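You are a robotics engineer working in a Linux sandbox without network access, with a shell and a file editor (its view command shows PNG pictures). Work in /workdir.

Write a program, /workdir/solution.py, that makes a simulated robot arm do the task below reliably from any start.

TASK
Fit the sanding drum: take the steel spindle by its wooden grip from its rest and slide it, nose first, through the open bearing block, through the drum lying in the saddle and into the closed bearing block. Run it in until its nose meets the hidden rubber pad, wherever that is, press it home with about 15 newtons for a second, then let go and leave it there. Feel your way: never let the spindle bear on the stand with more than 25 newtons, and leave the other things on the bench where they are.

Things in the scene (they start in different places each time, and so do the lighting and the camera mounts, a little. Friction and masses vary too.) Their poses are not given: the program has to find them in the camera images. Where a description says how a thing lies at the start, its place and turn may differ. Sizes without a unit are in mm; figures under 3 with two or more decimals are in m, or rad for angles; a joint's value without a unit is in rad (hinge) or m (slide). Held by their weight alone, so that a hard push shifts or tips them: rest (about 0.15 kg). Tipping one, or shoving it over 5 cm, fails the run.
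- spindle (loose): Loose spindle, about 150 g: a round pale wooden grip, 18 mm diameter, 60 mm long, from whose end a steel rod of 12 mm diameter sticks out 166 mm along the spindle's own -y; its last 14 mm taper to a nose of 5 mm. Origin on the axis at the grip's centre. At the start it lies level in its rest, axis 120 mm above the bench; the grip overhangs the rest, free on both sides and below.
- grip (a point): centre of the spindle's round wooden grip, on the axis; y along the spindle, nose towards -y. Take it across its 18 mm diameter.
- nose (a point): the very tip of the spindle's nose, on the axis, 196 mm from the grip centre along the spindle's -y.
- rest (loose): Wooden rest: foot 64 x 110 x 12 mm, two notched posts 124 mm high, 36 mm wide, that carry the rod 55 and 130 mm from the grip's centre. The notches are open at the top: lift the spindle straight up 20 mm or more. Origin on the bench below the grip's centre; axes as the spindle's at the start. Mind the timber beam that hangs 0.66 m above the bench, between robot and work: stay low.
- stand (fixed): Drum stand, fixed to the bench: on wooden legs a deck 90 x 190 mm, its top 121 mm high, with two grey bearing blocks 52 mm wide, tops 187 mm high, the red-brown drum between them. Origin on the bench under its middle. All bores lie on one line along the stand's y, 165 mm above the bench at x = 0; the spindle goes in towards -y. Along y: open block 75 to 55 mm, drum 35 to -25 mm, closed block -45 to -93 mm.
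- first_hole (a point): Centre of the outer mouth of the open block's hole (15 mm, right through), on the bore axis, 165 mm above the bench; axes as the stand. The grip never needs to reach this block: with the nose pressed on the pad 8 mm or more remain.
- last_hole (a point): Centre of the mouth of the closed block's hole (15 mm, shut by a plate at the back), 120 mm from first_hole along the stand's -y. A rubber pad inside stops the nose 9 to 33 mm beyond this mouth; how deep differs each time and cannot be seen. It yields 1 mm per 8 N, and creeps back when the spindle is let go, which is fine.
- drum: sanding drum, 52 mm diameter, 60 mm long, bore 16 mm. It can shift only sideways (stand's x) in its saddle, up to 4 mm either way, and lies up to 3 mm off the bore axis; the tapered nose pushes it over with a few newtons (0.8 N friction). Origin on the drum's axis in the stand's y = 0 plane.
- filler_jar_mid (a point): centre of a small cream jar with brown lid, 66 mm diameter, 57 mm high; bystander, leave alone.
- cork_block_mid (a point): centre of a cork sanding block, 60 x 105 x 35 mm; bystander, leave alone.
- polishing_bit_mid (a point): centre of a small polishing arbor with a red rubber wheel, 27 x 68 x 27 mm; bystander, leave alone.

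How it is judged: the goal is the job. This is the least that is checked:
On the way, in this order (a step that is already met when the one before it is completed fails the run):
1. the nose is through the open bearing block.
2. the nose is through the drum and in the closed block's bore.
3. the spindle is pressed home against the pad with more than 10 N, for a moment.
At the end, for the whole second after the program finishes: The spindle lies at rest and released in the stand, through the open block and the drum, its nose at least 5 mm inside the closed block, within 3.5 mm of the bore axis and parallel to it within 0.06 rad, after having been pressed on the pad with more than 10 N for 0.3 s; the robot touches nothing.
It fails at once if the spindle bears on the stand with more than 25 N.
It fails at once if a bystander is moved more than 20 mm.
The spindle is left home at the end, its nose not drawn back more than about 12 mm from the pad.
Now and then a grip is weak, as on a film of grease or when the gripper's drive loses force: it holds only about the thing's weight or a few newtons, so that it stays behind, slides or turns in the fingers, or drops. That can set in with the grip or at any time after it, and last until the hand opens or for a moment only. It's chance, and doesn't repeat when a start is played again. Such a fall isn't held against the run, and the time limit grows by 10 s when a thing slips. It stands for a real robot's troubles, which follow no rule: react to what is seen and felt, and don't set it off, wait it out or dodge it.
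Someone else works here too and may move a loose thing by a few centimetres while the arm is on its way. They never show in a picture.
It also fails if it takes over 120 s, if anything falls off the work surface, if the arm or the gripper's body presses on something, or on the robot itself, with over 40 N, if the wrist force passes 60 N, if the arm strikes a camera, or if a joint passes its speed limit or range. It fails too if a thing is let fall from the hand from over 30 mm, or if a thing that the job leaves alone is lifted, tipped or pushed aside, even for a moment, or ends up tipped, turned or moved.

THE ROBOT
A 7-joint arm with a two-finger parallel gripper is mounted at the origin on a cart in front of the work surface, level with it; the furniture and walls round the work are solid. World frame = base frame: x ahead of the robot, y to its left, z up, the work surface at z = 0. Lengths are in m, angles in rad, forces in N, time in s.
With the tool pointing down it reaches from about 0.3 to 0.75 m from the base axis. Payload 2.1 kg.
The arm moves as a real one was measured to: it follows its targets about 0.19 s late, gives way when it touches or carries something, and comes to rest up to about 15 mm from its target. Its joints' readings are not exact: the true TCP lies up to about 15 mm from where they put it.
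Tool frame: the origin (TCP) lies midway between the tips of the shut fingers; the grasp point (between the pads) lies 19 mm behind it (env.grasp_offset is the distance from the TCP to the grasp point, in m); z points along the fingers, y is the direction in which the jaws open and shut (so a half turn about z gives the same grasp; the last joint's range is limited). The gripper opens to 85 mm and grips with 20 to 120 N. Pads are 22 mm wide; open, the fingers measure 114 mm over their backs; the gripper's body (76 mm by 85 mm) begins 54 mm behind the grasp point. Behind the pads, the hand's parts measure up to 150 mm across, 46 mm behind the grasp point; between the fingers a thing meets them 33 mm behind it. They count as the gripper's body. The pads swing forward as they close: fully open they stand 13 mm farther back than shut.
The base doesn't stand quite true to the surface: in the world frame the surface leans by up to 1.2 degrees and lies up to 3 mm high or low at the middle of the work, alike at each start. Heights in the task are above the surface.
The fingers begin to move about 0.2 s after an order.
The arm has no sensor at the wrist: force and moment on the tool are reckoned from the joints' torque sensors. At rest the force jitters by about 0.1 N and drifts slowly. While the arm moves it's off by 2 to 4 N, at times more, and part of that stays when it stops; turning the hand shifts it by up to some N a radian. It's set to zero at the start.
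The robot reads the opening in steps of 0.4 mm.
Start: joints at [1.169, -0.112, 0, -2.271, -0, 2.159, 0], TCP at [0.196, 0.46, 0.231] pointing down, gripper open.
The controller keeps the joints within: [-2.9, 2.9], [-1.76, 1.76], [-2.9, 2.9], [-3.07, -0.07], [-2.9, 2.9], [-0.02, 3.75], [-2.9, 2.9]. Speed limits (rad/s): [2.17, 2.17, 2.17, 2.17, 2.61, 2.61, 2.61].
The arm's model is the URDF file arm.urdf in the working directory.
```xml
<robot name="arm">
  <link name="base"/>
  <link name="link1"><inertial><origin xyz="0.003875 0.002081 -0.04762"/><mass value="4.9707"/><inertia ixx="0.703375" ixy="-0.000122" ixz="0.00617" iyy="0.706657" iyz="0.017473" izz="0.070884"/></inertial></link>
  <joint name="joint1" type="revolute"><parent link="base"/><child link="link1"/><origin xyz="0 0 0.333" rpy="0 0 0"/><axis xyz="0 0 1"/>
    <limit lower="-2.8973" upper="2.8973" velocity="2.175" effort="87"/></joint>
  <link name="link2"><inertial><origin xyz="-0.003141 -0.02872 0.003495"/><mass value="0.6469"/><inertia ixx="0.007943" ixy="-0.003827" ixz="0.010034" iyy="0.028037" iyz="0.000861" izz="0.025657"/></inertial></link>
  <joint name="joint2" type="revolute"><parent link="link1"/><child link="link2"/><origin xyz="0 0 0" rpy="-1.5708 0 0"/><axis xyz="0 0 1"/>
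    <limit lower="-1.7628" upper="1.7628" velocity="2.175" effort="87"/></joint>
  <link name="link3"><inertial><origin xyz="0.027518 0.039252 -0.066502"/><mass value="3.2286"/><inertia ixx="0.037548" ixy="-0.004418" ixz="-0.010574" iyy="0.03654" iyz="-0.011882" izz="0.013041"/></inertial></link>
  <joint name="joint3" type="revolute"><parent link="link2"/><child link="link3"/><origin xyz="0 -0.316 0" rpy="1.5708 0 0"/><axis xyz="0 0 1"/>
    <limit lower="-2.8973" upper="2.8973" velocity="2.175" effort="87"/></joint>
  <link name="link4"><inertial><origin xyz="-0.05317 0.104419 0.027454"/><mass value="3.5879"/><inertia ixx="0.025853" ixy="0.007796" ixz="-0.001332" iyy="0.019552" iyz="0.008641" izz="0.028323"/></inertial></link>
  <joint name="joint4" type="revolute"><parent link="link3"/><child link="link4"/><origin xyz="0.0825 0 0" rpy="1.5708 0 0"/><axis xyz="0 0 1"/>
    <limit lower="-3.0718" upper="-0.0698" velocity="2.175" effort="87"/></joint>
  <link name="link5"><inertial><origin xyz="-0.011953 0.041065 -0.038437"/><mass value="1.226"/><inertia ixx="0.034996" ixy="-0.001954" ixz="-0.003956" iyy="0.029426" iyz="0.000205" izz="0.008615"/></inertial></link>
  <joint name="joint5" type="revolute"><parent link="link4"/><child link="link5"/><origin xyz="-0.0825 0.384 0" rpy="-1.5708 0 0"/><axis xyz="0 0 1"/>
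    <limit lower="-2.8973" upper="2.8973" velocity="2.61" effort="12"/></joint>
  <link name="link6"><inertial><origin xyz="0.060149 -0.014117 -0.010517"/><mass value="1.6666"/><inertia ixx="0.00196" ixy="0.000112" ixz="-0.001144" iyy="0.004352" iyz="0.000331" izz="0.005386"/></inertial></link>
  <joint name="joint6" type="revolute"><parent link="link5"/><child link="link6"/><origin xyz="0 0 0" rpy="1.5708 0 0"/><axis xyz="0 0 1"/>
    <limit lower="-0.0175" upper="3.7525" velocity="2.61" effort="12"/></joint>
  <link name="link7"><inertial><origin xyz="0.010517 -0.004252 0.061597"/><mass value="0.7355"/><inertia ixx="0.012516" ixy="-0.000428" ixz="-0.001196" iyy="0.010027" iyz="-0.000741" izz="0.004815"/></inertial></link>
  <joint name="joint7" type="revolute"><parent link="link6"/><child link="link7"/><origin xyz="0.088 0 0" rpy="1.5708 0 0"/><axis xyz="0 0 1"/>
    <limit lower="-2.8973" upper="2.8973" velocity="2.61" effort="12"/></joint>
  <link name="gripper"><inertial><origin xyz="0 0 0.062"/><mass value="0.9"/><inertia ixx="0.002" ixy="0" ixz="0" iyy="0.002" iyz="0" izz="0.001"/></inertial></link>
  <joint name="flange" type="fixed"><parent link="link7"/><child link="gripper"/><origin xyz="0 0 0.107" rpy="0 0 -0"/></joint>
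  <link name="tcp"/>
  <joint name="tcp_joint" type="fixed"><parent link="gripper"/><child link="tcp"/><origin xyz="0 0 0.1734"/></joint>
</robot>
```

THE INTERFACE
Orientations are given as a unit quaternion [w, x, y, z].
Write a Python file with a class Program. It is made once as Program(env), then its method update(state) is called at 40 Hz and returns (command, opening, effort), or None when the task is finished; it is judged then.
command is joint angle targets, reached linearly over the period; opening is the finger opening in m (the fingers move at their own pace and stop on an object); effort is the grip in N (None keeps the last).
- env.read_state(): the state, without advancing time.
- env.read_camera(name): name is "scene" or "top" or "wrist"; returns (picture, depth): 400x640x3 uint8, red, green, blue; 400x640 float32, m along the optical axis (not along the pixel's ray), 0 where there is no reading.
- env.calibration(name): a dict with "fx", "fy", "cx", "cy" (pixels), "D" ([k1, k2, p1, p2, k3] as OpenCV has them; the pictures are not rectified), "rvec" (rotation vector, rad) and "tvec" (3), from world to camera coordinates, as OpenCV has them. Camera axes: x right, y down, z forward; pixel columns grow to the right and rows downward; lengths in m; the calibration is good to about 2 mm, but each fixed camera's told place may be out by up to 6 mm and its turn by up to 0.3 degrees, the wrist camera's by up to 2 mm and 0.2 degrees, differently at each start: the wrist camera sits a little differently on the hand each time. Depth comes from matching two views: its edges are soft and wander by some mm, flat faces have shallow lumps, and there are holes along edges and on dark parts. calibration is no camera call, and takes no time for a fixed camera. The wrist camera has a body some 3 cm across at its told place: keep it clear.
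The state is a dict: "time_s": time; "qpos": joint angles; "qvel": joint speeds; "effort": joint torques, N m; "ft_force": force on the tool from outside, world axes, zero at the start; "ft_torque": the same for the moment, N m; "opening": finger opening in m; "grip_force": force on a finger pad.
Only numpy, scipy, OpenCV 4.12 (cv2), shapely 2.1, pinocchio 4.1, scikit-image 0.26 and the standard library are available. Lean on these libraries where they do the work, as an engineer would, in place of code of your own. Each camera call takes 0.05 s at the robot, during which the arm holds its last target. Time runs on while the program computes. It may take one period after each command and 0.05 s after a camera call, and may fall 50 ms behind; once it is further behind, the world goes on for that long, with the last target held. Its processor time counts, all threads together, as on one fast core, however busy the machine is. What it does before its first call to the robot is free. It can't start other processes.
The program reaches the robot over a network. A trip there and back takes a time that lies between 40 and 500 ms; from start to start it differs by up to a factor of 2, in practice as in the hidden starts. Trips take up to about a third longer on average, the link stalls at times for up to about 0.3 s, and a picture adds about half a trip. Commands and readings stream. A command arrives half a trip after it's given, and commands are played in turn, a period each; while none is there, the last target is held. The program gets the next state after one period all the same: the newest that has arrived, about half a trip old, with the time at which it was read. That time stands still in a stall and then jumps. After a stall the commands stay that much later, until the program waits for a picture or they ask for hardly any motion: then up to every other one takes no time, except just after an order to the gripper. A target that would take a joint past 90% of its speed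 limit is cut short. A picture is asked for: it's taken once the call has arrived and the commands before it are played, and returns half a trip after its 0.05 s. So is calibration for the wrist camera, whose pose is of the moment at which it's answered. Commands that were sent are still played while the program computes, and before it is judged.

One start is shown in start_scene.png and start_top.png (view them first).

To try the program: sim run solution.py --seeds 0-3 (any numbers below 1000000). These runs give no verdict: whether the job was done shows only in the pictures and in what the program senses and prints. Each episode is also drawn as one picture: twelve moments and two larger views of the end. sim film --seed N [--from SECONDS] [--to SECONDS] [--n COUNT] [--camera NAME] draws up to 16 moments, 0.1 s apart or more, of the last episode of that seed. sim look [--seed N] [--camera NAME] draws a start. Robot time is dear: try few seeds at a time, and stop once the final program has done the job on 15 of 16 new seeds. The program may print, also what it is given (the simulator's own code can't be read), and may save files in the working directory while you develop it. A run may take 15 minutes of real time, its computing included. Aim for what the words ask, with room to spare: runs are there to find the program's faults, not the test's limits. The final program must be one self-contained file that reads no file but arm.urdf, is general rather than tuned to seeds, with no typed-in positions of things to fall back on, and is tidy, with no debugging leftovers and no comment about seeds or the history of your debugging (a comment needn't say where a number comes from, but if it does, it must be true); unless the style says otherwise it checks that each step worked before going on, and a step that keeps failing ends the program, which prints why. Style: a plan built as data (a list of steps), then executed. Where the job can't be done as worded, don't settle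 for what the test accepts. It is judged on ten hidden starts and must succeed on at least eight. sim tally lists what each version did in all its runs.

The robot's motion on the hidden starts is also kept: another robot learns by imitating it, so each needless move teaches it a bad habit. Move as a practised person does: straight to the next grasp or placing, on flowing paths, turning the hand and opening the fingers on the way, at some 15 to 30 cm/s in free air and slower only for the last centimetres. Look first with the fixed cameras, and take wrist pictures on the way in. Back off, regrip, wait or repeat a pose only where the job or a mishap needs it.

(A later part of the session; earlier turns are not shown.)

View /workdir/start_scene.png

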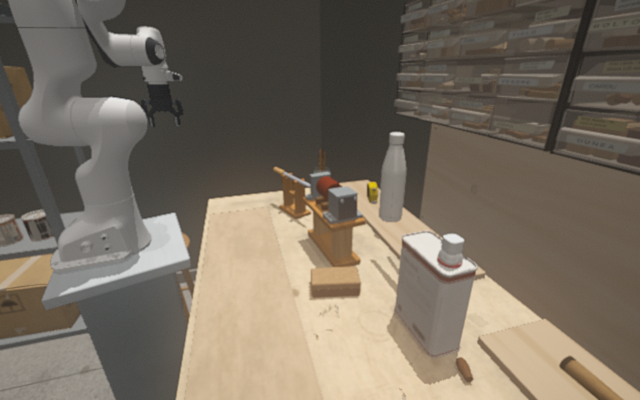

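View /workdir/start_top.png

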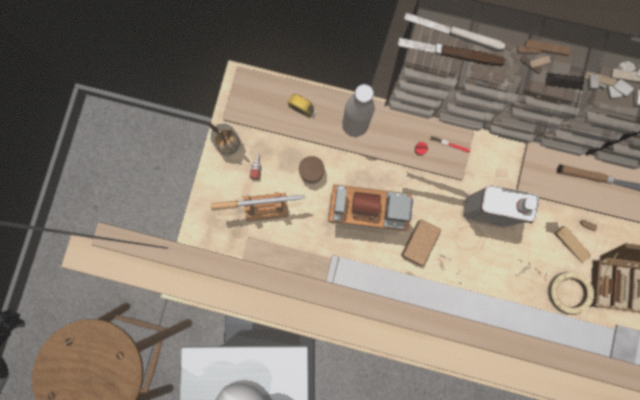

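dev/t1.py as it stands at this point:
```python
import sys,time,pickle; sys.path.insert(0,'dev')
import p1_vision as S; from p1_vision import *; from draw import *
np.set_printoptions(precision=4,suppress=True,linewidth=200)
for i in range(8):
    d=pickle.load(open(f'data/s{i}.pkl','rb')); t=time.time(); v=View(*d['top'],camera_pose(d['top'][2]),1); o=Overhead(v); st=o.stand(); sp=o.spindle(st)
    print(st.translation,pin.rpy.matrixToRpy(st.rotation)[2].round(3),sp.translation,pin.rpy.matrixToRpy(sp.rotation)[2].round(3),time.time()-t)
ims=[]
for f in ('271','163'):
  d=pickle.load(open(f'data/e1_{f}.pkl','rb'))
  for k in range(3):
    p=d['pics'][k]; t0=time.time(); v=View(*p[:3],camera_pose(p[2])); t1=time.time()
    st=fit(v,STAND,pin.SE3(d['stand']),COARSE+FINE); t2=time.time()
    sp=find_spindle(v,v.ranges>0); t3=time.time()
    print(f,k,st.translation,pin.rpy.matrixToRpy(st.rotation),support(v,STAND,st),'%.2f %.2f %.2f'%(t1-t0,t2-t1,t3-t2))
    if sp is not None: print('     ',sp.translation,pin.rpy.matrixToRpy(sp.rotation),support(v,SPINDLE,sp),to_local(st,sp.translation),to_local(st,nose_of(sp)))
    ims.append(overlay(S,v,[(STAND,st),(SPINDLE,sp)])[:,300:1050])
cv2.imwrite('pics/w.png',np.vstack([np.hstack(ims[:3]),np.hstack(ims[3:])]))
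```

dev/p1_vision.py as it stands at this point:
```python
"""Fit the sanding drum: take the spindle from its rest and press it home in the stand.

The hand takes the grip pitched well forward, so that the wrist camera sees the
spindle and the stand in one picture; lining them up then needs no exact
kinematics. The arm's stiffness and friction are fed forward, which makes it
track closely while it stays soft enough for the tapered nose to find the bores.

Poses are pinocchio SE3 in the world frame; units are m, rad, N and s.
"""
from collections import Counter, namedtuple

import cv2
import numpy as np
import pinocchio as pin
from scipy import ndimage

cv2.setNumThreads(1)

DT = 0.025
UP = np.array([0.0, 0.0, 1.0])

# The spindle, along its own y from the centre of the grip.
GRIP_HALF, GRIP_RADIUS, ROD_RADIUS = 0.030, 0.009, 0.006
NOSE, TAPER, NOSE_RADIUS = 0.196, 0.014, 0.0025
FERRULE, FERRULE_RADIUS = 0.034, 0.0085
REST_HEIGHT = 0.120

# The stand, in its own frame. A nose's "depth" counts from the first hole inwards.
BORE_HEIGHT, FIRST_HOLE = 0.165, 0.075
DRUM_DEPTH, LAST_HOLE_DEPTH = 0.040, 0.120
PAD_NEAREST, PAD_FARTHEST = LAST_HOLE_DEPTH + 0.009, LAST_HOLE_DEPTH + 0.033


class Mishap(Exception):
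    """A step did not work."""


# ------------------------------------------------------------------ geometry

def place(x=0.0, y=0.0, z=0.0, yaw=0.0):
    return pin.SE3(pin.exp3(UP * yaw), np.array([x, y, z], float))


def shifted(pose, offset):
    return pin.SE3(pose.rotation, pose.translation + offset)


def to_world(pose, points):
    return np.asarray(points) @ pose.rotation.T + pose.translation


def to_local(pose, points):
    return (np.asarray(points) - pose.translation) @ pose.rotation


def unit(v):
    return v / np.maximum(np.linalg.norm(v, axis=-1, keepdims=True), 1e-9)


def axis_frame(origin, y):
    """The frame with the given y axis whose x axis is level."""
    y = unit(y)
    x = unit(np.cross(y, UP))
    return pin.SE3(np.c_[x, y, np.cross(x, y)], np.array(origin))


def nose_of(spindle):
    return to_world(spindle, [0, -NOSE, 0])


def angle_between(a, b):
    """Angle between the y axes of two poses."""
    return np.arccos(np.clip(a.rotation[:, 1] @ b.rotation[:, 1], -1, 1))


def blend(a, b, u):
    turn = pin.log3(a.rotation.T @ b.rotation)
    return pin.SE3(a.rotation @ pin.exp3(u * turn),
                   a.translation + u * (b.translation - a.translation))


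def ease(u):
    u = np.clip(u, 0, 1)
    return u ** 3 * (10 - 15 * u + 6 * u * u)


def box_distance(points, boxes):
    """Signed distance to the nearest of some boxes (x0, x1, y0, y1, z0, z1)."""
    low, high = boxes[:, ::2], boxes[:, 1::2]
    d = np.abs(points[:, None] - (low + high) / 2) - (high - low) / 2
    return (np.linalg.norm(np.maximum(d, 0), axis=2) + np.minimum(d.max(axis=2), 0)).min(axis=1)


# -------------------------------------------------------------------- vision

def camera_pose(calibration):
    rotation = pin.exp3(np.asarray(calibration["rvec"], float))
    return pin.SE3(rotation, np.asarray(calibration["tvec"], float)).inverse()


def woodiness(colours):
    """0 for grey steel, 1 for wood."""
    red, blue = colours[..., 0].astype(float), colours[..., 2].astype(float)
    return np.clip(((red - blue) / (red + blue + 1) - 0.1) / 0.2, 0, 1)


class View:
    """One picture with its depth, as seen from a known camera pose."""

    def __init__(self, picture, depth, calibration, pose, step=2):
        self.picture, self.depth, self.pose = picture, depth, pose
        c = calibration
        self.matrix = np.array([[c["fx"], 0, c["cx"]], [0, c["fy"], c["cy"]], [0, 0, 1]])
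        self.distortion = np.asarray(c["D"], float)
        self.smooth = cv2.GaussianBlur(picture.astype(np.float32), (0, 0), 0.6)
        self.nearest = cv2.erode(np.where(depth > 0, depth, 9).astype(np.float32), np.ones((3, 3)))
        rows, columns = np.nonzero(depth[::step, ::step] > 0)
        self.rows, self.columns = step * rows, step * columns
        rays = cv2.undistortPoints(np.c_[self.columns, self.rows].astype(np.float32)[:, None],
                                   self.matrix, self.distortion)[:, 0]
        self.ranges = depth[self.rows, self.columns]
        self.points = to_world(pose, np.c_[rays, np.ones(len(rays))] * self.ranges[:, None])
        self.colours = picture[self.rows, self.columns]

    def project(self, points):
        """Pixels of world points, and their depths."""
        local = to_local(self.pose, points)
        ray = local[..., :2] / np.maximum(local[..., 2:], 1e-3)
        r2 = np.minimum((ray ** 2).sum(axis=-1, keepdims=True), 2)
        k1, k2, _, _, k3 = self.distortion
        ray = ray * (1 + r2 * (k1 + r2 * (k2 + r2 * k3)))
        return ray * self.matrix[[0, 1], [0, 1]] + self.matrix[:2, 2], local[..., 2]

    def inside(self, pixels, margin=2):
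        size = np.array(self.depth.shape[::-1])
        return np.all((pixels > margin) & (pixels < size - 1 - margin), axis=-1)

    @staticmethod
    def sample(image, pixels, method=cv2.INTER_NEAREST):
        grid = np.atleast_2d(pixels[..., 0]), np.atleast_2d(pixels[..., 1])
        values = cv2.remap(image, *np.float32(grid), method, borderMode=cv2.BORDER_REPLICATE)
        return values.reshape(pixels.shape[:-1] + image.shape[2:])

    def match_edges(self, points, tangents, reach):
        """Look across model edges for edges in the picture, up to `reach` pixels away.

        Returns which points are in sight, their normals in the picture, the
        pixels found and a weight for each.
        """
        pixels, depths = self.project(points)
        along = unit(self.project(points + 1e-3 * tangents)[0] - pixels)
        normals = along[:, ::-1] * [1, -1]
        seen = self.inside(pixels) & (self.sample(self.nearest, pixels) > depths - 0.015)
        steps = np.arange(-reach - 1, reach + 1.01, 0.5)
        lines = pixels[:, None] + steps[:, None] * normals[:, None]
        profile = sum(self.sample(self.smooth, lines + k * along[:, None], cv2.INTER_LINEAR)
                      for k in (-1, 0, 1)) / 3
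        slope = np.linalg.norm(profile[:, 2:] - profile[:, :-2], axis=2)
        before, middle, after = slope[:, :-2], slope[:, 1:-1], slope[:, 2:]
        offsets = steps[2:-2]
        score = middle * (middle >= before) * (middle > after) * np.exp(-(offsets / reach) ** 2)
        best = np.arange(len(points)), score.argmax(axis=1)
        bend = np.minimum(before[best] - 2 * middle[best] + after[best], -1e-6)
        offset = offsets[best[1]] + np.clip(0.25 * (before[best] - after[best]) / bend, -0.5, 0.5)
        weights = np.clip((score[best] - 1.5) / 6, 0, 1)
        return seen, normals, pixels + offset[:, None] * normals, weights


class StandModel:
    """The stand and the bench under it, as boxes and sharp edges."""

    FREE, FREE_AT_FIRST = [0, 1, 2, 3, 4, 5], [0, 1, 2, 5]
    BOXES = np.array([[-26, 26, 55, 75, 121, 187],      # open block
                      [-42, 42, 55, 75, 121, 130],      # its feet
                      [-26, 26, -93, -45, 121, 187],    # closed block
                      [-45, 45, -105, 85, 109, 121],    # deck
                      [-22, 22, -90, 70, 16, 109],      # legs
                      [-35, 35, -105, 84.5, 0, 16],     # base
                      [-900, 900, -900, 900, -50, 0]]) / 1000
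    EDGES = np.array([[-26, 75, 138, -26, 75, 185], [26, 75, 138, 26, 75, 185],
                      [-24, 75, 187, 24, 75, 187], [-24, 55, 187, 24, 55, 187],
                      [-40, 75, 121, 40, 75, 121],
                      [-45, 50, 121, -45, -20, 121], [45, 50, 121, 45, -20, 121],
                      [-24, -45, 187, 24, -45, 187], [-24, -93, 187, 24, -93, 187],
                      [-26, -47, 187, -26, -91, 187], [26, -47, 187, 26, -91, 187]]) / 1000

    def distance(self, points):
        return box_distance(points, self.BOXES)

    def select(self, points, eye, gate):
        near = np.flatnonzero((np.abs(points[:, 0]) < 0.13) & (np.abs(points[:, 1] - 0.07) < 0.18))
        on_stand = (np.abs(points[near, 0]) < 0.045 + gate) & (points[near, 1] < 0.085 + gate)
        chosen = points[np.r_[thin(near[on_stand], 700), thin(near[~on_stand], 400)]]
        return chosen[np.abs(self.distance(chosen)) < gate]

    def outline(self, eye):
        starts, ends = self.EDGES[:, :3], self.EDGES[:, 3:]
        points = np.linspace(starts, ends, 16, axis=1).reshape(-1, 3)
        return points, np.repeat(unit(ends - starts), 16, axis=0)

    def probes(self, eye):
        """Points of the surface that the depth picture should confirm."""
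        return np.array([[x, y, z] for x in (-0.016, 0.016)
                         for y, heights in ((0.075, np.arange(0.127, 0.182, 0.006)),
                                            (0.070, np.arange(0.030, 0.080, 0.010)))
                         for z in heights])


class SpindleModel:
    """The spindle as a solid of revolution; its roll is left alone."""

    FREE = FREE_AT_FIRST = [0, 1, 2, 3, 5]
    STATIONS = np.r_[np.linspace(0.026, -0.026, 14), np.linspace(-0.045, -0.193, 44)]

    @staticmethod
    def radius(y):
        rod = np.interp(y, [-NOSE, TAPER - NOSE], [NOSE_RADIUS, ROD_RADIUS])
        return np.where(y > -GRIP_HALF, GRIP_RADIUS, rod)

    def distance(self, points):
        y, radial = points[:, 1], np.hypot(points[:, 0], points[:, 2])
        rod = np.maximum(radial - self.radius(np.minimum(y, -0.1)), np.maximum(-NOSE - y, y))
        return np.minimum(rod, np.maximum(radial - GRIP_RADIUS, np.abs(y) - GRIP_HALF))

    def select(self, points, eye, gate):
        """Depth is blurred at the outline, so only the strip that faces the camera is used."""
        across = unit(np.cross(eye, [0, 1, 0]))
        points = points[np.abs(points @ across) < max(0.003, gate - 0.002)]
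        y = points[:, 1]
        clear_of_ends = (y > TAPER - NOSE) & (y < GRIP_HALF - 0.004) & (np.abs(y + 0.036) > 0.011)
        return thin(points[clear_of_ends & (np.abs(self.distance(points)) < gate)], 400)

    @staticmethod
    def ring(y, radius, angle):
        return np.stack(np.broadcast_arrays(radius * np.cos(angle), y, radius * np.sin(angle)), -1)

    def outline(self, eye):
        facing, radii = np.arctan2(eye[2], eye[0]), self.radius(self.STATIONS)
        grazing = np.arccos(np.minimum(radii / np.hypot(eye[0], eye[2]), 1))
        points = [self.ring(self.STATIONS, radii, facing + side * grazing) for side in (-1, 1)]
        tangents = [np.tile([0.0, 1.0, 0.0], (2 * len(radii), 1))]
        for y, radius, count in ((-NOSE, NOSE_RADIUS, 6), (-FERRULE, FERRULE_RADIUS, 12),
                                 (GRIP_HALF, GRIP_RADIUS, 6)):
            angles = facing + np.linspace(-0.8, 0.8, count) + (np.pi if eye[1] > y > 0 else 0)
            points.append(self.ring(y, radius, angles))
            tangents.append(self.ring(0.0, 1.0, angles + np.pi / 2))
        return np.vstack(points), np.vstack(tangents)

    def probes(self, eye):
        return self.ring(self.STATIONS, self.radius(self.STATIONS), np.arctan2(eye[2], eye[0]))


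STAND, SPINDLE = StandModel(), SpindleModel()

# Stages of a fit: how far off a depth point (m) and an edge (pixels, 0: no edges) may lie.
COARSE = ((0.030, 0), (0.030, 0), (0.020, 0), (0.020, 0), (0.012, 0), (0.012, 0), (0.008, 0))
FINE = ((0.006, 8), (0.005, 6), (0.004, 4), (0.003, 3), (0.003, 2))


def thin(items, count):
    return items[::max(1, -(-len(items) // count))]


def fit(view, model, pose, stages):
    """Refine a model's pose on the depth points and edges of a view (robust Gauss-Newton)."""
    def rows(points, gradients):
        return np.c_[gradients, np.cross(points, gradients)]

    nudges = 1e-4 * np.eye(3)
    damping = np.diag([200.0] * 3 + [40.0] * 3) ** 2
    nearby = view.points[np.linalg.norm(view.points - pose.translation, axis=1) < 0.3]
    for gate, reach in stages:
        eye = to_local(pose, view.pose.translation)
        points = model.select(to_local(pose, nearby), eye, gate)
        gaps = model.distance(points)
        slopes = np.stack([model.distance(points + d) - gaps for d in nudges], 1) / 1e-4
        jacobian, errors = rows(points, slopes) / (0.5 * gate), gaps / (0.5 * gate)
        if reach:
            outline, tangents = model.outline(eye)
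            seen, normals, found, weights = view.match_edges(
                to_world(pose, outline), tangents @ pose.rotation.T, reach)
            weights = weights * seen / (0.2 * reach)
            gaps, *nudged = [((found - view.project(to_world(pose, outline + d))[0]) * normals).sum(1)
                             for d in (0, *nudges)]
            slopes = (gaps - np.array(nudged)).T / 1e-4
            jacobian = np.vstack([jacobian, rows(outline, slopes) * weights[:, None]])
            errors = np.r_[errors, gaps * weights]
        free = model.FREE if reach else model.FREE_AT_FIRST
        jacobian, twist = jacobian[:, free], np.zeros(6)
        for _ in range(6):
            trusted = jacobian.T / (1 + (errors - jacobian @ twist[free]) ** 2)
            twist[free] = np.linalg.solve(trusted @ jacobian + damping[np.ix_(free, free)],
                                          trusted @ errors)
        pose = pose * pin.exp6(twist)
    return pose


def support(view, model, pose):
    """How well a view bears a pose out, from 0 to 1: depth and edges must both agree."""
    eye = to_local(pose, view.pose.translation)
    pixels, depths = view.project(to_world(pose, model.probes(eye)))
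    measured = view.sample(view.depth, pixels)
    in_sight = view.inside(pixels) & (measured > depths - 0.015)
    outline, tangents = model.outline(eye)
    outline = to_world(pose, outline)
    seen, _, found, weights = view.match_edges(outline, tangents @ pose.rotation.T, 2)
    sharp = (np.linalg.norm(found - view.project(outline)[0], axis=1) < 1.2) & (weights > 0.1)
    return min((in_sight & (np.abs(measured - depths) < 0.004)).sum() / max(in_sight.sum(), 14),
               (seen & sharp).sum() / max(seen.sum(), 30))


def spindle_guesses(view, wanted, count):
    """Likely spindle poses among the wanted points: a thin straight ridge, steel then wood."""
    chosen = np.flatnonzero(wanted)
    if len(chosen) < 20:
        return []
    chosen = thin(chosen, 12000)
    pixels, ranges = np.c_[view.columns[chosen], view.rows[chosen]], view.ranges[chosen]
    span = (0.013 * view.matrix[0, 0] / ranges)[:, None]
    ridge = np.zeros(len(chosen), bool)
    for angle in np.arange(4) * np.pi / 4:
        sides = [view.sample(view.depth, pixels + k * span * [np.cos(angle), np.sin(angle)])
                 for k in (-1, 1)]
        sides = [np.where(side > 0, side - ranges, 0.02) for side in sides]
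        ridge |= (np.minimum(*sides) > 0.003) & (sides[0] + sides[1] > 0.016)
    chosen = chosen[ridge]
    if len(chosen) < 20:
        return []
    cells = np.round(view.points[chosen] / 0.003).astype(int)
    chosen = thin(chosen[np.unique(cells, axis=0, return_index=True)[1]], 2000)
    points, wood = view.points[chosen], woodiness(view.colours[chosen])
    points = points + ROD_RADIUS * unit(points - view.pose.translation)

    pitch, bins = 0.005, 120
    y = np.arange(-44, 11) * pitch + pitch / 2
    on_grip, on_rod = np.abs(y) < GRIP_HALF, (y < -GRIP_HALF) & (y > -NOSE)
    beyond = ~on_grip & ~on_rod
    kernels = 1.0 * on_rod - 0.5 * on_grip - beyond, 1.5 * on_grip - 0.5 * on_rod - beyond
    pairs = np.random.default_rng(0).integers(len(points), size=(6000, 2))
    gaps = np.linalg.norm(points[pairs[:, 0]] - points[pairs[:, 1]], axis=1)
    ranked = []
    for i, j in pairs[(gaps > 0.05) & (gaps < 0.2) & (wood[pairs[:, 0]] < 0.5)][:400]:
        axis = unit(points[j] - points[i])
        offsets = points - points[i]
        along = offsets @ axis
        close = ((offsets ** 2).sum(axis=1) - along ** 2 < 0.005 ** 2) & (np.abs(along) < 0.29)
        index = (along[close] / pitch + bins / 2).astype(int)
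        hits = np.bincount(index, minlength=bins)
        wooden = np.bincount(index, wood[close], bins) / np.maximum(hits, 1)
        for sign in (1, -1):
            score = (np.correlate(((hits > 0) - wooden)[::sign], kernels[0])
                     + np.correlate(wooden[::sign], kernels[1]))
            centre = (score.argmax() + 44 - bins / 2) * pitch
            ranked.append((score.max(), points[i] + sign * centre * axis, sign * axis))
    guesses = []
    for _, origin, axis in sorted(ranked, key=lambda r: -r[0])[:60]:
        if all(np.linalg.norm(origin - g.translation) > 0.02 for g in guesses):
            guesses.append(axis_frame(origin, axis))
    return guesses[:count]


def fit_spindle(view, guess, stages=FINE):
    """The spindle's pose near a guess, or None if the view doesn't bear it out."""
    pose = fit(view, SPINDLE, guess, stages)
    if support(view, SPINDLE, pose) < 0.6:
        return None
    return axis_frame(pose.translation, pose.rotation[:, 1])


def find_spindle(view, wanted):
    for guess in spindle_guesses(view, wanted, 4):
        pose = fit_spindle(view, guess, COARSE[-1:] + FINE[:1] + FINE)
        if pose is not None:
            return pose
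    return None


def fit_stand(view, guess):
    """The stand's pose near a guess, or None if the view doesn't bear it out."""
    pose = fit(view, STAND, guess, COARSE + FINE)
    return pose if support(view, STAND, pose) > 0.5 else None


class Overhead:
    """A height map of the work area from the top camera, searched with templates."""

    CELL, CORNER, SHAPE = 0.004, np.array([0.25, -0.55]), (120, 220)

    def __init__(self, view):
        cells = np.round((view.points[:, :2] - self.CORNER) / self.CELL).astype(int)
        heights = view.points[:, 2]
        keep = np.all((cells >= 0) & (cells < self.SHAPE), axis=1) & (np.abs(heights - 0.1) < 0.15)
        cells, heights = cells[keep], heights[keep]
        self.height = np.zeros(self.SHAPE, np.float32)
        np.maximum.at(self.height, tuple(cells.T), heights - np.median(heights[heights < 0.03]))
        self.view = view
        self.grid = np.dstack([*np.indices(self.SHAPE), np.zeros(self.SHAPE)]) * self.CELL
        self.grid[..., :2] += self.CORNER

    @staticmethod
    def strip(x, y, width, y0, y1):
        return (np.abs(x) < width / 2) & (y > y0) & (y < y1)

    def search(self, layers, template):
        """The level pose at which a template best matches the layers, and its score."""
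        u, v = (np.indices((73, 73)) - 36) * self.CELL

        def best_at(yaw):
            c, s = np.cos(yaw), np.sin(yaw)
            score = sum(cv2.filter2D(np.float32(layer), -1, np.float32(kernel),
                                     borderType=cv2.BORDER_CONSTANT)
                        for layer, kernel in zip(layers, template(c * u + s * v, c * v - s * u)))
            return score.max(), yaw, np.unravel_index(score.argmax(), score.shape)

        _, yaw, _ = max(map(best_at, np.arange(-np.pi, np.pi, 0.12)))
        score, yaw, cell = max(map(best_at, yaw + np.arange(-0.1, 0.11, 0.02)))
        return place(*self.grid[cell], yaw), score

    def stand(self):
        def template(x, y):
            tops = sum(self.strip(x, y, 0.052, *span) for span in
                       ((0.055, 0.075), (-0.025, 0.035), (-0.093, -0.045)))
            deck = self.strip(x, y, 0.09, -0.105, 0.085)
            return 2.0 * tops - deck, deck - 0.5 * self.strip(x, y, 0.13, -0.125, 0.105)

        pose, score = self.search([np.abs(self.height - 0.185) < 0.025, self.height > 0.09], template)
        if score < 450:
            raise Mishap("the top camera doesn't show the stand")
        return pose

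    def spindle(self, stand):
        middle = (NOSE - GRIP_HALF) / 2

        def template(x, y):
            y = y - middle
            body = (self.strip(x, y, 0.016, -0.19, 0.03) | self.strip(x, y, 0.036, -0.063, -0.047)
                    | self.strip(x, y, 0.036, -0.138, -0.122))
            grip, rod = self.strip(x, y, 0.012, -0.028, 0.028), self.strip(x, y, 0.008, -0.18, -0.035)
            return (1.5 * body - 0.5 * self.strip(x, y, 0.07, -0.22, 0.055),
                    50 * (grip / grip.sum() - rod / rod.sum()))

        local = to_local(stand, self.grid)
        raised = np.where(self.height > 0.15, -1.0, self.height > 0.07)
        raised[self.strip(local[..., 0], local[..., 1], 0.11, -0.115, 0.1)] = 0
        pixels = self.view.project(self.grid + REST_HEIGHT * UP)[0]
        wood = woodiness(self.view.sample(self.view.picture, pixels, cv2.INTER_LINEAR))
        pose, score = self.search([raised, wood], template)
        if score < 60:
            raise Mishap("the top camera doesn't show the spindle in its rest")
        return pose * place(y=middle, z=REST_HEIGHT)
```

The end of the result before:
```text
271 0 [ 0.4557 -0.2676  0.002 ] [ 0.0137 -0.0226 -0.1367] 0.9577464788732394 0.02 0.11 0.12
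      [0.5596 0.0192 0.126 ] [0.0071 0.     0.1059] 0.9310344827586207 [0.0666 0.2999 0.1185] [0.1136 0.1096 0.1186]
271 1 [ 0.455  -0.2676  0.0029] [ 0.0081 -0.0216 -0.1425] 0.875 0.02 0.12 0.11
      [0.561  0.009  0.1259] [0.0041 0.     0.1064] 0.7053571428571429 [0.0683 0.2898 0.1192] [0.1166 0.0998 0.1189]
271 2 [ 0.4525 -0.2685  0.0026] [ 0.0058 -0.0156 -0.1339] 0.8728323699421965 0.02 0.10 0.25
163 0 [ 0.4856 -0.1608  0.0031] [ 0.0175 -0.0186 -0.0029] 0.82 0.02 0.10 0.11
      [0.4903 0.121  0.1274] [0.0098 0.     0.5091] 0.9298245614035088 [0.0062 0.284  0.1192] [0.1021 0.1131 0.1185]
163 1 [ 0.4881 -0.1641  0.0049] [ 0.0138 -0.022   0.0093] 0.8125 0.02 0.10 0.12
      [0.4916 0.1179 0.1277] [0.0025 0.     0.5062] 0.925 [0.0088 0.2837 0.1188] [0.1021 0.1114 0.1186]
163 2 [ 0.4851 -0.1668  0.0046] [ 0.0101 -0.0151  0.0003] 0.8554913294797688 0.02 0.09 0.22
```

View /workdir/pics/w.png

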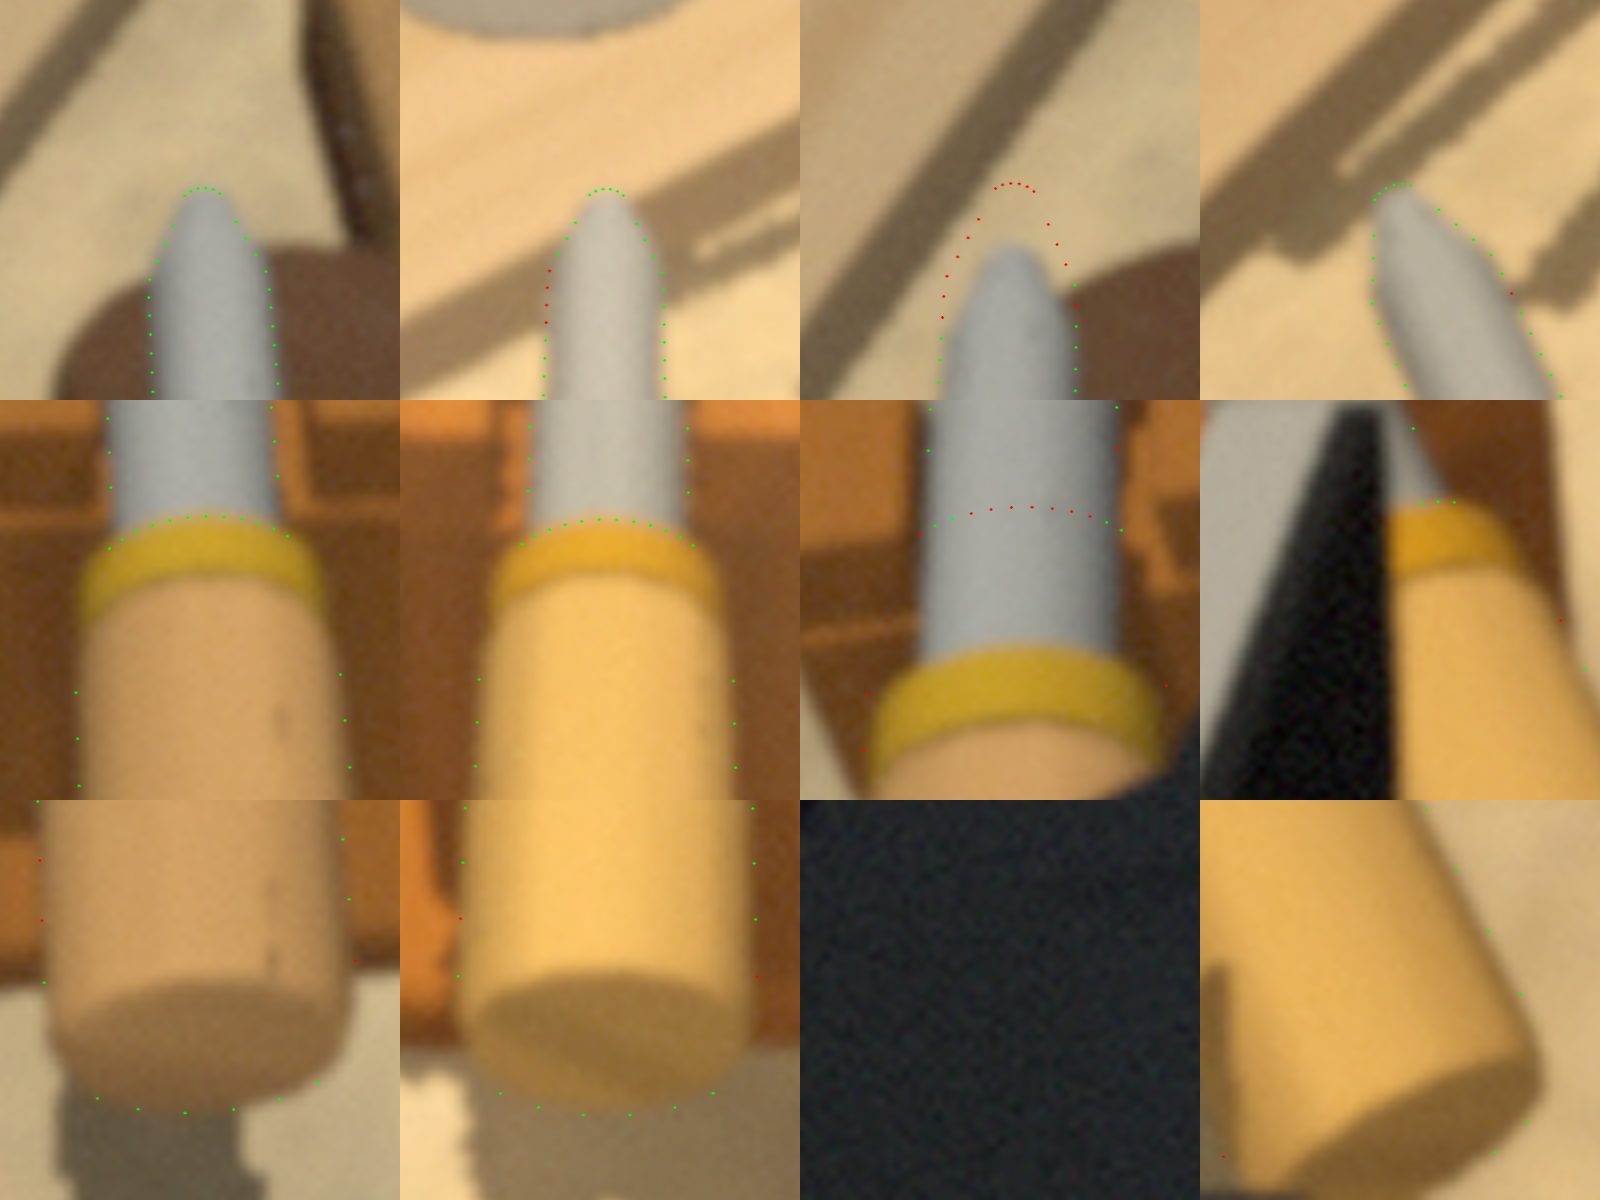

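```bash
cd /workdir; python - <<'E'
s=open('dev/p1_vision.py').read()
s=s.replace('''    STATIONS = np.r_[np.linspace(0.026, -0.026, 14), np.linspace(-0.045, -0.193, 44)]
''','''
    def __init__(self, bare=NOSE):
        """`bare` is how far from the grip's centre the rod is out in the open."""
        self.bare = bare
        stations = np.r_[np.linspace(0.026, -0.026, 18), np.linspace(-0.045, -0.193, 44)]
        self.stations = stations[(stations > -bare) | (stations > -GRIP_HALF)]
''').replace("self.STATIONS","self.stations")
s=s.replace("clear_of_ends = (y > TAPER - NOSE) & (y < GRIP_HALF - 0.004) & (np.abs(y + 0.036) > 0.011)",
 "clear_of_ends = (y > TAPER - self.bare) & (y < GRIP_HALF - 0.004) & (np.abs(y + 0.04) > 0.013)")
s=s.replace('''        for y, radius, count in ((-NOSE, NOSE_RADIUS, 6), (-FERRULE, FERRULE_RADIUS, 12),
                                 (GRIP_HALF, GRIP_RADIUS, 6)):
''','''        rims = [(-FERRULE, FERRULE_RADIUS, 12), (GRIP_HALF, GRIP_RADIUS, 6)]
        for y, radius, count in rims + [(-NOSE, NOSE_RADIUS, 6)] * int(self.bare >= NOSE):
''')
s=s.replace("STAND, SPINDLE = StandModel(), SpindleModel()","STAND = StandModel()")
a=s.index("def fit_spindle("); b=s.index("def fit_stand(")
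s=s[:a]+'''def slide_to_ferrule(view, pose):
    """Slide a spindle pose along its axis to where the picture turns from steel to brass."""
    eye = to_local(pose, view.pose.translation)
    shifts = np.arange(-0.024, 0.0241, 0.0005)
    line = SpindleModel.ring(shifts - FERRULE, FERRULE_RADIUS, np.arctan2(eye[2], eye[0]))
    pixels, depths = view.project(to_world(pose, line))
    wood = woodiness(view.sample(view.smooth, pixels, cv2.INTER_LINEAR))
    hidden = ~view.inside(pixels) | (view.sample(view.nearest, pixels) < depths - 0.015)
    rise = np.correlate(np.where(hidden, np.nan, wood), np.repeat([-1, 1], 6) / 6, "same")
    rise = np.nan_to_num(rise[6:-6])
    return pose * place(y=shifts[6 + rise.argmax()]) if rise.max() > 0.4 else pose


def fit_spindle(view, guess, bare=NOSE):
    """The spindle's pose near a guess, or None if the view doesn't bear it out."""
    model = SpindleModel(bare)
    pose = fit(view, model, guess, COARSE[-1:] * 2 + FINE[:1])
    pose = fit(view, model, slide_to_ferrule(view, pose), FINE)
    if support(view, model, pose) < 0.6:
        return None
    return axis_frame(pose.translation, pose.rotation[:, 1])


def find_spindle(view, wanted):
    fits = (fit_spindle(view, guess) for guess in spindle_guesses(view, wanted, 4))
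    return next((pose for pose in fits if pose is not None), None)


'''+s[b:]
open('dev/p1_vision.py','w').write(s)
E
sed -i 's/^ims=\[\]/ims=[]; SPINDLE=SpindleModel()/' dev/t1.py dev/t2.py;  OMP_NUM_THREADS=1 python dev/t1.py | tail -10
cat > dev/p2_task.py <<'E'


# ----------------------------------------------------------------------- arm

class Arm:
    """Kinematics, and the joint targets that make the soft, sticky arm follow a path.

    The drives act like springs and dampers at the joints and at the flange, with
    dry friction that differs by direction; the figures were measured in free air.
    """

    JOINT_STIFFNESS = np.diag([40.0, 30, 50, 25, 35, 25, 10])
    FLANGE_STIFFNESS = np.diag([400.0, 400, 400, 15, 15, 15])
    JOINT_DAMPING = np.diag([4.5, 7.0, 5.4, 5.1, 3.4, 1.9, 1.25])
    FLANGE_DAMPING = np.diag([37.0, 37, 37, 1.7, 1.7, 1.7])
    FRICTION_FORWARD = np.array([1.28, 1.00, 1.04, 0.17, 0.99, 0.71, 0.37])
    FRICTION_BACKWARD = np.array([-0.19, -1.08, -0.15, -1.39, -0.75, -0.78, -0.32])

    def __init__(self):
        self.model = pin.buildModelFromUrdf("arm.urdf")
        self.data = self.model.createData()
        self.tcp, self.flange = self.model.getFrameId("tcp"), self.model.getFrameId("gripper")
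        self.low = self.model.lowerPositionLimit + 0.08
        self.high = self.model.upperPositionLimit - 0.08
        self.q, self.speed = np.zeros(7), np.zeros(7)
        self.heading, self.friction = np.zeros(7), np.zeros(7)

    def pose(self, q):
        pin.framesForwardKinematics(self.model, self.data, q)
        return self.data.oMf[self.tcp].copy()

    def jacobian(self, q, frame):
        return pin.computeFrameJacobian(self.model, self.data, q, frame, pin.LOCAL_WORLD_ALIGNED)

    def solve(self, goal, q):
        """The joint angles close to q that put the TCP at a nearby goal."""
        for _ in range(8):
            now = self.pose(q)
            error = np.r_[goal.translation - now.translation, pin.log3(goal.rotation @ now.rotation.T)]
            if np.abs(error).max() < 1e-6:
                break
            j = self.jacobian(q, self.tcp)
            q = np.clip(q + j.T @ np.linalg.solve(j @ j.T + 1e-5 * np.eye(6), error), self.low, self.high)
        if np.abs(error).max() > 2e-3:
            raise Mishap("the arm can't reach there")
        return q

    def target(self, q, loads):
        """The target that takes the arm to q while it exerts (point on the tool, force) loads."""
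        speed = (q - self.q) / DT
        self.heading = np.clip(self.heading + (q - self.q) / 2e-4, -1, 1)
        friction = np.abs(self.heading) * np.where(self.heading > 0, self.FRICTION_FORWARD,
                                                   self.FRICTION_BACKWARD)
        self.friction += np.clip(friction - self.friction, -0.5, 0.5)
        j = self.jacobian(q, self.flange)
        torque = self.friction + (self.JOINT_DAMPING + j.T @ self.FLANGE_DAMPING @ j) @ speed
        torque += pin.crba(self.model, self.data, q) @ np.clip((speed - self.speed) / DT, -3, 3)
        rotation, j_tcp = self.pose(q).rotation, self.jacobian(q, self.tcp)
        for point, force in loads:
            torque += j_tcp.T @ np.r_[force, np.cross(rotation @ point, force)]
        self.q, self.speed = q, speed
        offset = np.linalg.solve(self.JOINT_STIFFNESS + j.T @ self.FLANGE_STIFFNESS @ j, torque)
        return np.clip(q + offset, self.low - 0.05, self.high + 0.05)


def curve(start, goal, bulge=(0, 0, 0)):
    """A path of poses over u in 0..1, bowed by `bulge` at its middle."""
    return lambda u: shifted(blend(start, goal, u), 4 * u * (1 - u) * np.asarray(bulge))


def timed(path, speed, braking):
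    """One pose a period along a path: speed up smoothly, cruise, and ease into the end."""
    knots = np.linspace(0, 1, 41)
    poses = [path(u) for u in knots]
    lengths = np.cumsum([0] + [
        max(np.linalg.norm(b.translation - a.translation),
            0.25 * np.linalg.norm(pin.log3(a.rotation.T @ b.rotation)), 1e-7)
        for a, b in zip(poses, poses[1:])])
    starting = 0.3
    duration = max(lengths[-1] / speed + (starting + braking) / 2, 0.8 * (starting + braking))
    t = np.arange(DT, duration, DT)
    travelled = np.cumsum(ease(t / starting) * ease((duration - t) / braking))
    return [path(u) for u in np.interp(travelled / travelled[-1] * lengths[-1], lengths, knots)]


# ----------------------------------------------------------------------- job

PITCH = np.radians(70)          # of the fingers from straight down, towards the nose
BACKSET = 0.005                 # of the pads from the grip's centre, to keep its end off the palm
OPEN, FIRM, LIGHT = 0.048, 100, 20
LIFT, STANDOFF = 0.030, 0.025
WEIGHT, BALANCE_POINT = 1.5, 0.095
PRESS_FORCE, PRESS_TIME = 15.0, 1.0
MAX_LEAD = 0.028                # of the path over the arm, which bounds the push on an obstacle


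class Missed(Mishap):
    """The fingers didn't close on the grip."""


class Slipped(Mishap):
    """The spindle is no longer held as it was taken."""


class Blocked(Mishap):
    """The nose stopped short of the pad."""


class Job:
    """What is known of the scene, and the steps as generators of joint targets."""

    def __init__(self, env):
        self.env, self.arm = env, Arm()
        self.state = None
        self.opening, self.effort = 0.085, FIRM
        self.lens = self.mount = None       # the wrist camera, and its pose on the TCP
        self.stand = self.spindle = None
        self.hold = None                    # the spindle's pose on the TCP while it is held
        self.push = 0.0                     # force exerted along the spindle
        self.force_zero = np.zeros(3)

    # Sensing

    def hand(self):
        return self.arm.pose(self.state["qpos"])

    def look(self):
        picture, depth = self.env.read_camera("wrist")
        self.state = self.env.read_state()
        return View(picture, depth, self.lens, self.hand() * self.mount)

    def in_fingers(self):
        return abs(self.state["opening"] - 2 * GRIP_RADIUS) < 0.004

    def depth_of(self, spindle):
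        return FIRST_HOLE - to_local(self.stand, nose_of(spindle))[1]

    def on_axis(self, depth):
        """The spindle's pose on the bore axis with its nose at a depth."""
        bore = self.stand * place(y=FIRST_HOLE + NOSE - depth, z=BORE_HEIGHT)
        return axis_frame(bore.translation, bore.rotation[:, 1])

    def resistance(self):
        return (self.state["ft_force"] - self.force_zero) @ self.stand.rotation[:, 1]

    def see_stand(self, view):
        stand = fit_stand(view, self.stand)
        if stand is not None:
            self.stand = stand
        return stand is not None

    def see_spindle(self, view, guess):
        """Fit the spindle near a guess, leaving out what is inside the stand."""
        entered = np.abs(to_local(self.stand, nose_of(guess)) - [0, 0, BORE_HEIGHT]) < [0.01, FIRST_HOLE + 0.01, 0.01]
        return fit_spindle(view, guess, NOSE - 0.01 - max(self.depth_of(guess), 0) if entered[[0, 2]].all() and self.depth_of(guess) > -0.005 else NOSE)

    # Moving

    def tick(self, q=None):
        loads = []
        if self.hold is not None:
            loads = [(to_world(self.hold, [0, -BALANCE_POINT, 0]), WEIGHT * UP),
                     (nose_of(self.hold), -self.push * self.stand.rotation[:, 1])]
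        return self.arm.target(self.arm.q if q is None else q, loads)

    def wait(self, seconds):
        for _ in range(round(seconds / DT)):
            yield self.tick()

    def move(self, goal, bulge=(0, 0, 0), speed=0.25, braking=0.5):
        yield from self.follow(curve(self.arm.pose(self.arm.q), goal, bulge), speed, braking)

    def follow(self, path, speed, braking):
        joints = [self.arm.q]
        for pose in timed(path, speed, braking):
            joints.append(self.arm.solve(pose, joints[-1]))
        for q in joints[1:]:
            yield self.tick(q)

    def work_fingers(self, opening, effort, done):
        self.opening, self.effort = opening, effort
        for _ in range(round(2.0 / DT)):
            yield self.tick()
            if done():
                return

    def grasp_pose(self):
        s, c = np.sin(PITCH), np.cos(PITCH)
        rotation = np.array([[0, 1, 0], [c, 0, -s], [-s, 0, -c]])
        return self.spindle * pin.SE3(rotation, [0, BACKSET, 0] + self.env.grasp_offset * rotation[:, 2])

    # The steps

    def survey(self):
        """Find the stand and the spindle with the top camera."""
        if self.mount is None:
            self.arm.q = np.array(self.state["qpos"])
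            self.lens = self.env.calibration("wrist")
            self.mount = self.hand().inverse() * camera_pose(self.lens)
        calibration = self.env.calibration("top")
        overhead = Overhead(View(*self.env.read_camera("top"), calibration, camera_pose(calibration), 1))
        self.stand = overhead.stand()
        self.spindle = overhead.spindle(self.stand)
        yield self.tick()

    def approach(self):
        """Bring the open hand above and behind the grip, and find the spindle from there."""
        self.opening = OPEN
        yield from self.move(shifted(self.grasp_pose(), 0.035 * self.spindle.rotation[:, 1] + 0.055 * UP))
        view = self.look()
        local = to_local(self.spindle, view.points)
        spindle = find_spindle(view, np.all(np.abs(local + [0, 0.083, 0]) < [0.13, 0.22, 0.035], axis=1))
        if spindle is None:
            raise Mishap("the wrist camera doesn't show the spindle")
        self.spindle = spindle

    def grasp(self):
        goal = self.grasp_pose()
        yield from self.move(goal, 0.25 * (goal.translation - self.hand().translation) * [1, 1, 0], speed=0.15)
        yield from self.work_fingers(0.0, FIRM, lambda: self.state["grip_force"] > 0.6 * FIRM)
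        if not self.in_fingers():
            raise Missed(f"the fingers stopped at {self.state['opening'] * 1000:.0f} mm")
        self.hold = self.hand().inverse() * self.spindle

    def check_hold(self, view, max_turn):
        expected = self.hand() * self.hold
        spindle = self.see_spindle(view, expected)
        if spindle is None or not self.in_fingers():
            raise Slipped("the spindle isn't where the hand should hold it")
        self.spindle = spindle
        if angle_between(spindle, expected) > max_turn:
            raise Slipped("the spindle has turned in the fingers")
        self.hold = self.hand().inverse() * spindle

    def lift(self):
        yield from self.move(shifted(self.arm.pose(self.arm.q), LIFT * UP), speed=0.15, braking=0.35)
        view = self.look()
        self.check_hold(view, 0.05)
        self.see_stand(view)

    def carry(self):
        """Swing the spindle onto the bore axis, bowing the path back if the stand is in the way."""
        start, goal = self.arm.pose(self.arm.q) * self.hold, self.on_axis(-STANDOFF)
        rod = np.linspace([0, 0, 0], [0, -NOSE, 0], 12)
        keep_out = np.array([[-0.045, 0.045, -0.105, FIRST_HOLE, 0, 0.2]])
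        for back in np.arange(0, 0.2, 0.01):
            path = curve(start, goal, back * self.stand.rotation[:, 1] + 0.005 * UP)
            gaps = [box_distance(to_local(self.stand, to_world(path(u), rod)), keep_out).min()
                    for u in np.linspace(0, 1, 21)]
            if min(gaps) > min(0.02, gaps[0] - 0.001):
                break
        yield from self.follow(lambda u: path(u) * self.hold.inverse(), 0.2, 0.5)

    def sight(self):
        """Measure the spindle and the stand in one picture."""
        view = self.look()
        seen = self.see_stand(view)
        self.check_hold(view, 0.12)
        if not seen:
            raise Mishap("the wrist camera doesn't show the stand")
        self.force_zero = self.state["ft_force"].copy()
        yield self.tick()

    def insert(self):
        """Slide the spindle along the bore axis until it meets resistance."""
        start = self.arm.pose(self.arm.q) * self.hold
        depth = first = self.depth_of(start)
        error = self.on_axis(first).inverse() * start
        speed, stalled = 0.0, 0.0
        while self.resistance() < 7.0 and stalled < 0.8:
            if not self.in_fingers():
                raise Slipped("the spindle left the fingers")
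            lead = depth - self.depth_of(self.hand() * self.hold)
            cruise = np.interp(depth, [-0.005, 0.015, LAST_HOLE_DEPTH - 0.025, LAST_HOLE_DEPTH],
                               [0.04, 0.07, 0.07, 0.03])
            allowed = np.clip(min(MAX_LEAD - lead, PAD_FARTHEST + 0.025 - depth) / 0.12, 0, cruise)
            speed += np.clip(allowed - speed, -0.4 * DT, 0.15 * DT)
            depth += speed * DT
            stalled = stalled + DT if speed < 0.005 else 0.0
            spindle = self.on_axis(depth) * blend(error, place(), ease((depth - first) / 0.018))
            yield self.tick(self.arm.solve(spindle * self.hold.inverse(), self.arm.q))
        reached = self.depth_of(self.hand() * self.hold)
        if reached < PAD_NEAREST - 0.005:
            raise Blocked(f"the nose is stopped {reached * 1000:.0f} mm into the stand")

    def press(self):
        """Trade the arm's spring for a pure push along the spindle, and keep that up."""
        held, pressing = 0.0, PRESS_FORCE
        for _ in range(round(4.0 / DT)):
            force = self.resistance()
            held = held + DT if abs(force - PRESS_FORCE) < 3.0 else 0.0
            if held >= PRESS_TIME:
                break
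            if self.depth_of(self.hand() * self.hold) > PAD_FARTHEST + 0.014:
                raise Slipped("the hand slides on along the grip")
            self.push += 0.15 * (pressing - self.push)
            self.arm.q = self.arm.q + 0.15 * (self.state["qpos"] - self.arm.q)
            self.arm.speed[:] = 0
            yield self.tick()
        else:
            raise Slipped(f"the push stays at {force:.0f} N")
        print(f"pressed home with {force:.1f} N")

    def release(self):
        self.spindle = self.hand() * self.hold
        for self.push in np.linspace(self.push, 0, 8):
            yield self.tick()
        self.hold = None
        yield from self.work_fingers(OPEN, FIRM, lambda: self.state["opening"] > 0.024)
        away = 0.045 * self.spindle.rotation[:, 1] + 0.055 * UP
        yield from self.move(shifted(self.arm.pose(self.arm.q), away), speed=0.2)

    def inspect(self):
        view = self.look()
        seen = self.see_stand(view)
        spindle = self.see_spindle(view, self.spindle)
        if not seen or spindle is None:
            raise Mishap("the wrist camera doesn't show the spindle in the stand")
        self.spindle = spindle
        print(f"nose {(self.depth_of(spindle) - LAST_HOLE_DEPTH) * 1000:.1f} mm inside the closed block")
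        yield self.tick()


PLAN = [Job.survey, Job.approach, Job.grasp, Job.lift, Job.carry, Job.sight, Job.insert, Job.press,
        Job.release, Job.inspect]


class Program:
    def __init__(self, env):
        self.job = Job(env)
        self.targets = self.execute()

    def execute(self):
        for step in PLAN:
            try:
                yield from step(self.job)
            except Mishap as mishap:
                print(step.__name__, mishap)
                return

    def update(self, state):
        self.job.state = state
        target = next(self.targets, None)
        return None if target is None else (target, self.job.opening, self.job.effort)
E
cat > dev/p3_trace.py <<'E'


import pickle, os, functools
np.set_printoptions(precision=1,suppress=True,linewidth=200)
_P=Program; LOG=[]; PICS=[]; TAG=['']
_look=Job.look
def look(self):
    v=_look(self); PICS.append(dict(tag=TAG[0],t=self.state['time_s'],picture=v.picture,depth=v.depth,lens=self.lens,pose=v.pose.homogeneous,hand=self.hand().homogeneous,stand=self.stand.homogeneous,spindle=self.spindle.homogeneous,hold=None if self.hold is None else self.hold.homogeneous)); return v
Job.look=look
class Program(_P):
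    def update(self,state):
        r=super().update(state); j=self.job
        g=self.targets.gi_yieldfrom; tag=g.__name__ if g is not None else ''
        if tag!=TAG[0]:
            s=''
            if j.hold is not None:
                S=j.hand()*j.hold; s='nose %s axis %s hold %s'%((to_local(j.stand,nose_of(S))-[0,FIRST_HOLE,BORE_HEIGHT])*1e3,j.stand.rotation.T@S.rotation[:,1]*[1e3,0,1e3],np.r_[j.hold.translation,j.hold.rotation[:,1]]*1e3)
            print('%.2f %s'%(j.state['time_s'],tag),s); TAG[0]=tag
        if r is None:
            name='data/run_%d.pkl'%abs(j.env.calibration('top')['tvec'][0]*1e5); print(name)
            pickle.dump(dict(log=LOG,pics=PICS),open(name,'wb'))
        else: LOG.append(dict(st=j.state,cmd=r[0].copy(),q=j.arm.q.copy(),tag=tag,push=j.push,stand=j.stand.homogeneous if j.stand is not None else None,hold=None if j.hold is None else j.hold.homogeneous))
        return r
E
cat > dev/build.sh <<'E'
cd /workdir; cat dev/p1_vision.py dev/p2_task.py > solution.py; cat solution.py dev/p3_trace.py > dev/traced.py
E
sh dev/build.sh; sim run dev/traced.py --seeds 0-1
```

```text
271 0 [ 0.4557 -0.2676  0.002 ] [ 0.0137 -0.0226 -0.1367] 0.9577464788732394 0.02 0.11 0.14
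      [0.5595 0.0191 0.126 ] [0.0072 0.     0.1069] 0.9354838709677419 [0.0665 0.2998 0.1185] [0.1137 0.1096 0.1186]
271 1 [ 0.455  -0.2676  0.0029] [ 0.0081 -0.0216 -0.1425] 0.875 0.02 0.11 0.13
      [0.5597 0.0195 0.1262] [0.0067 0.     0.1077] 0.9148936170212766 [0.0656 0.3    0.1195] [0.1141 0.1101 0.1187]
271 2 [ 0.4525 -0.2685  0.0026] [ 0.0058 -0.0156 -0.1339] 0.8728323699421965 0.02 0.09 0.29
163 0 [ 0.4856 -0.1608  0.0031] [ 0.0175 -0.0186 -0.0029] 0.82 0.02 0.12 0.14
      [0.4904 0.1209 0.1273] [0.0109 0.     0.5091] 0.95 [0.0062 0.2839 0.1192] [0.1022 0.113  0.1183]
163 1 [ 0.4881 -0.1641  0.0049] [ 0.0138 -0.022   0.0093] 0.8125 0.02 0.12 0.13
      [0.4915 0.118  0.1277] [0.0021 0.     0.5062] 0.9212598425196851 [0.0087 0.2837 0.1188] [0.1021 0.1114 0.1187]
163 2 [ 0.4851 -0.1668  0.0046] [ 0.0101 -0.0151  0.0003] 0.8554913294797688 0.02 0.11 0.28
seed 0: ran (8.26 s, 0.47 s of it while the program computed)
  peaks (forces smoothed over 0.04 s; joint_speed as a share of its limit): {'wrist_N': 2.13, 'joint_speed': 0.2}
  printed:
    0.00 survey 
    1.07 approach 
    4.19 grasp 
    5.83 lift nose [122.4  35.5 -40.9] axis [-228.6    0.     8.3] hold [  -1.    -0.5  -13.8  342.5    0.1 -939.5]
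    lift the spindle isn't where the hand should hold it
    6.80  nose [121.1  34.6  -5. ] axis [-227.8    0.     0.7] hold [  -1.    -0.5  -13.8  342.5    0.1 -939.5]
    data/run_14314.pkl
seed 1: ran (17.06 s, 0.47 s of it while the program computed)
  peaks (forces smoothed over 0.04 s; joint_speed as a share of its limit): {'wrist_N': 15.46, 'joint_speed': 0.32}
  printed:
    0.00 survey 
    0.88 approach 
    3.42 grasp 
    5.04 lift nose [117.8  35.1 -40.5] axis [-472.     0.    10.2] hold [  -1.5   -0.6  -14.6  340.8   -1.2 -940.1]
    5.99 carry nose [103.4  38.6 -16. ] axis [-479.9    0.     8.3] hold [  -1.3    0.9  -13.4  337.7    3.6 -941.2]
    7.54 sight nose [-2.7 26.5 -1.1] axis [12.8  0.   9.5] hold [  -1.2    1.   -13.2  338.5    7.7 -940.9]
    7.62 insert nose [-2.7 26.5 -1.1] axis [12.7  0.   9.5] hold [  -1.2    1.   -13.2  338.5    7.7 -940.9]
    12.22 press nose [  -1.7 -151.1   -1.4] axis [-1.   0.   6.4] hold [  -1.2    1.   -13.2  338.5    7.7 -940.9]
    pressed home with 16.2 N
    13.53 release nose [  -2.3 -153.2   -1.8] axis [-3.2  0.  11.9] hold [  -1.2    1.   -13.2  338.5    7.7 -940.9]
    nose 26.8 mm inside the closed block
    15.47 inspect 
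    15.50  
    data/run_14995.pkl
seed 0 drawn, picture: /workdir/pics/film_14_0.png
seed 1 drawn, picture: /workdir/pics/film_14_1.png
2 run
```

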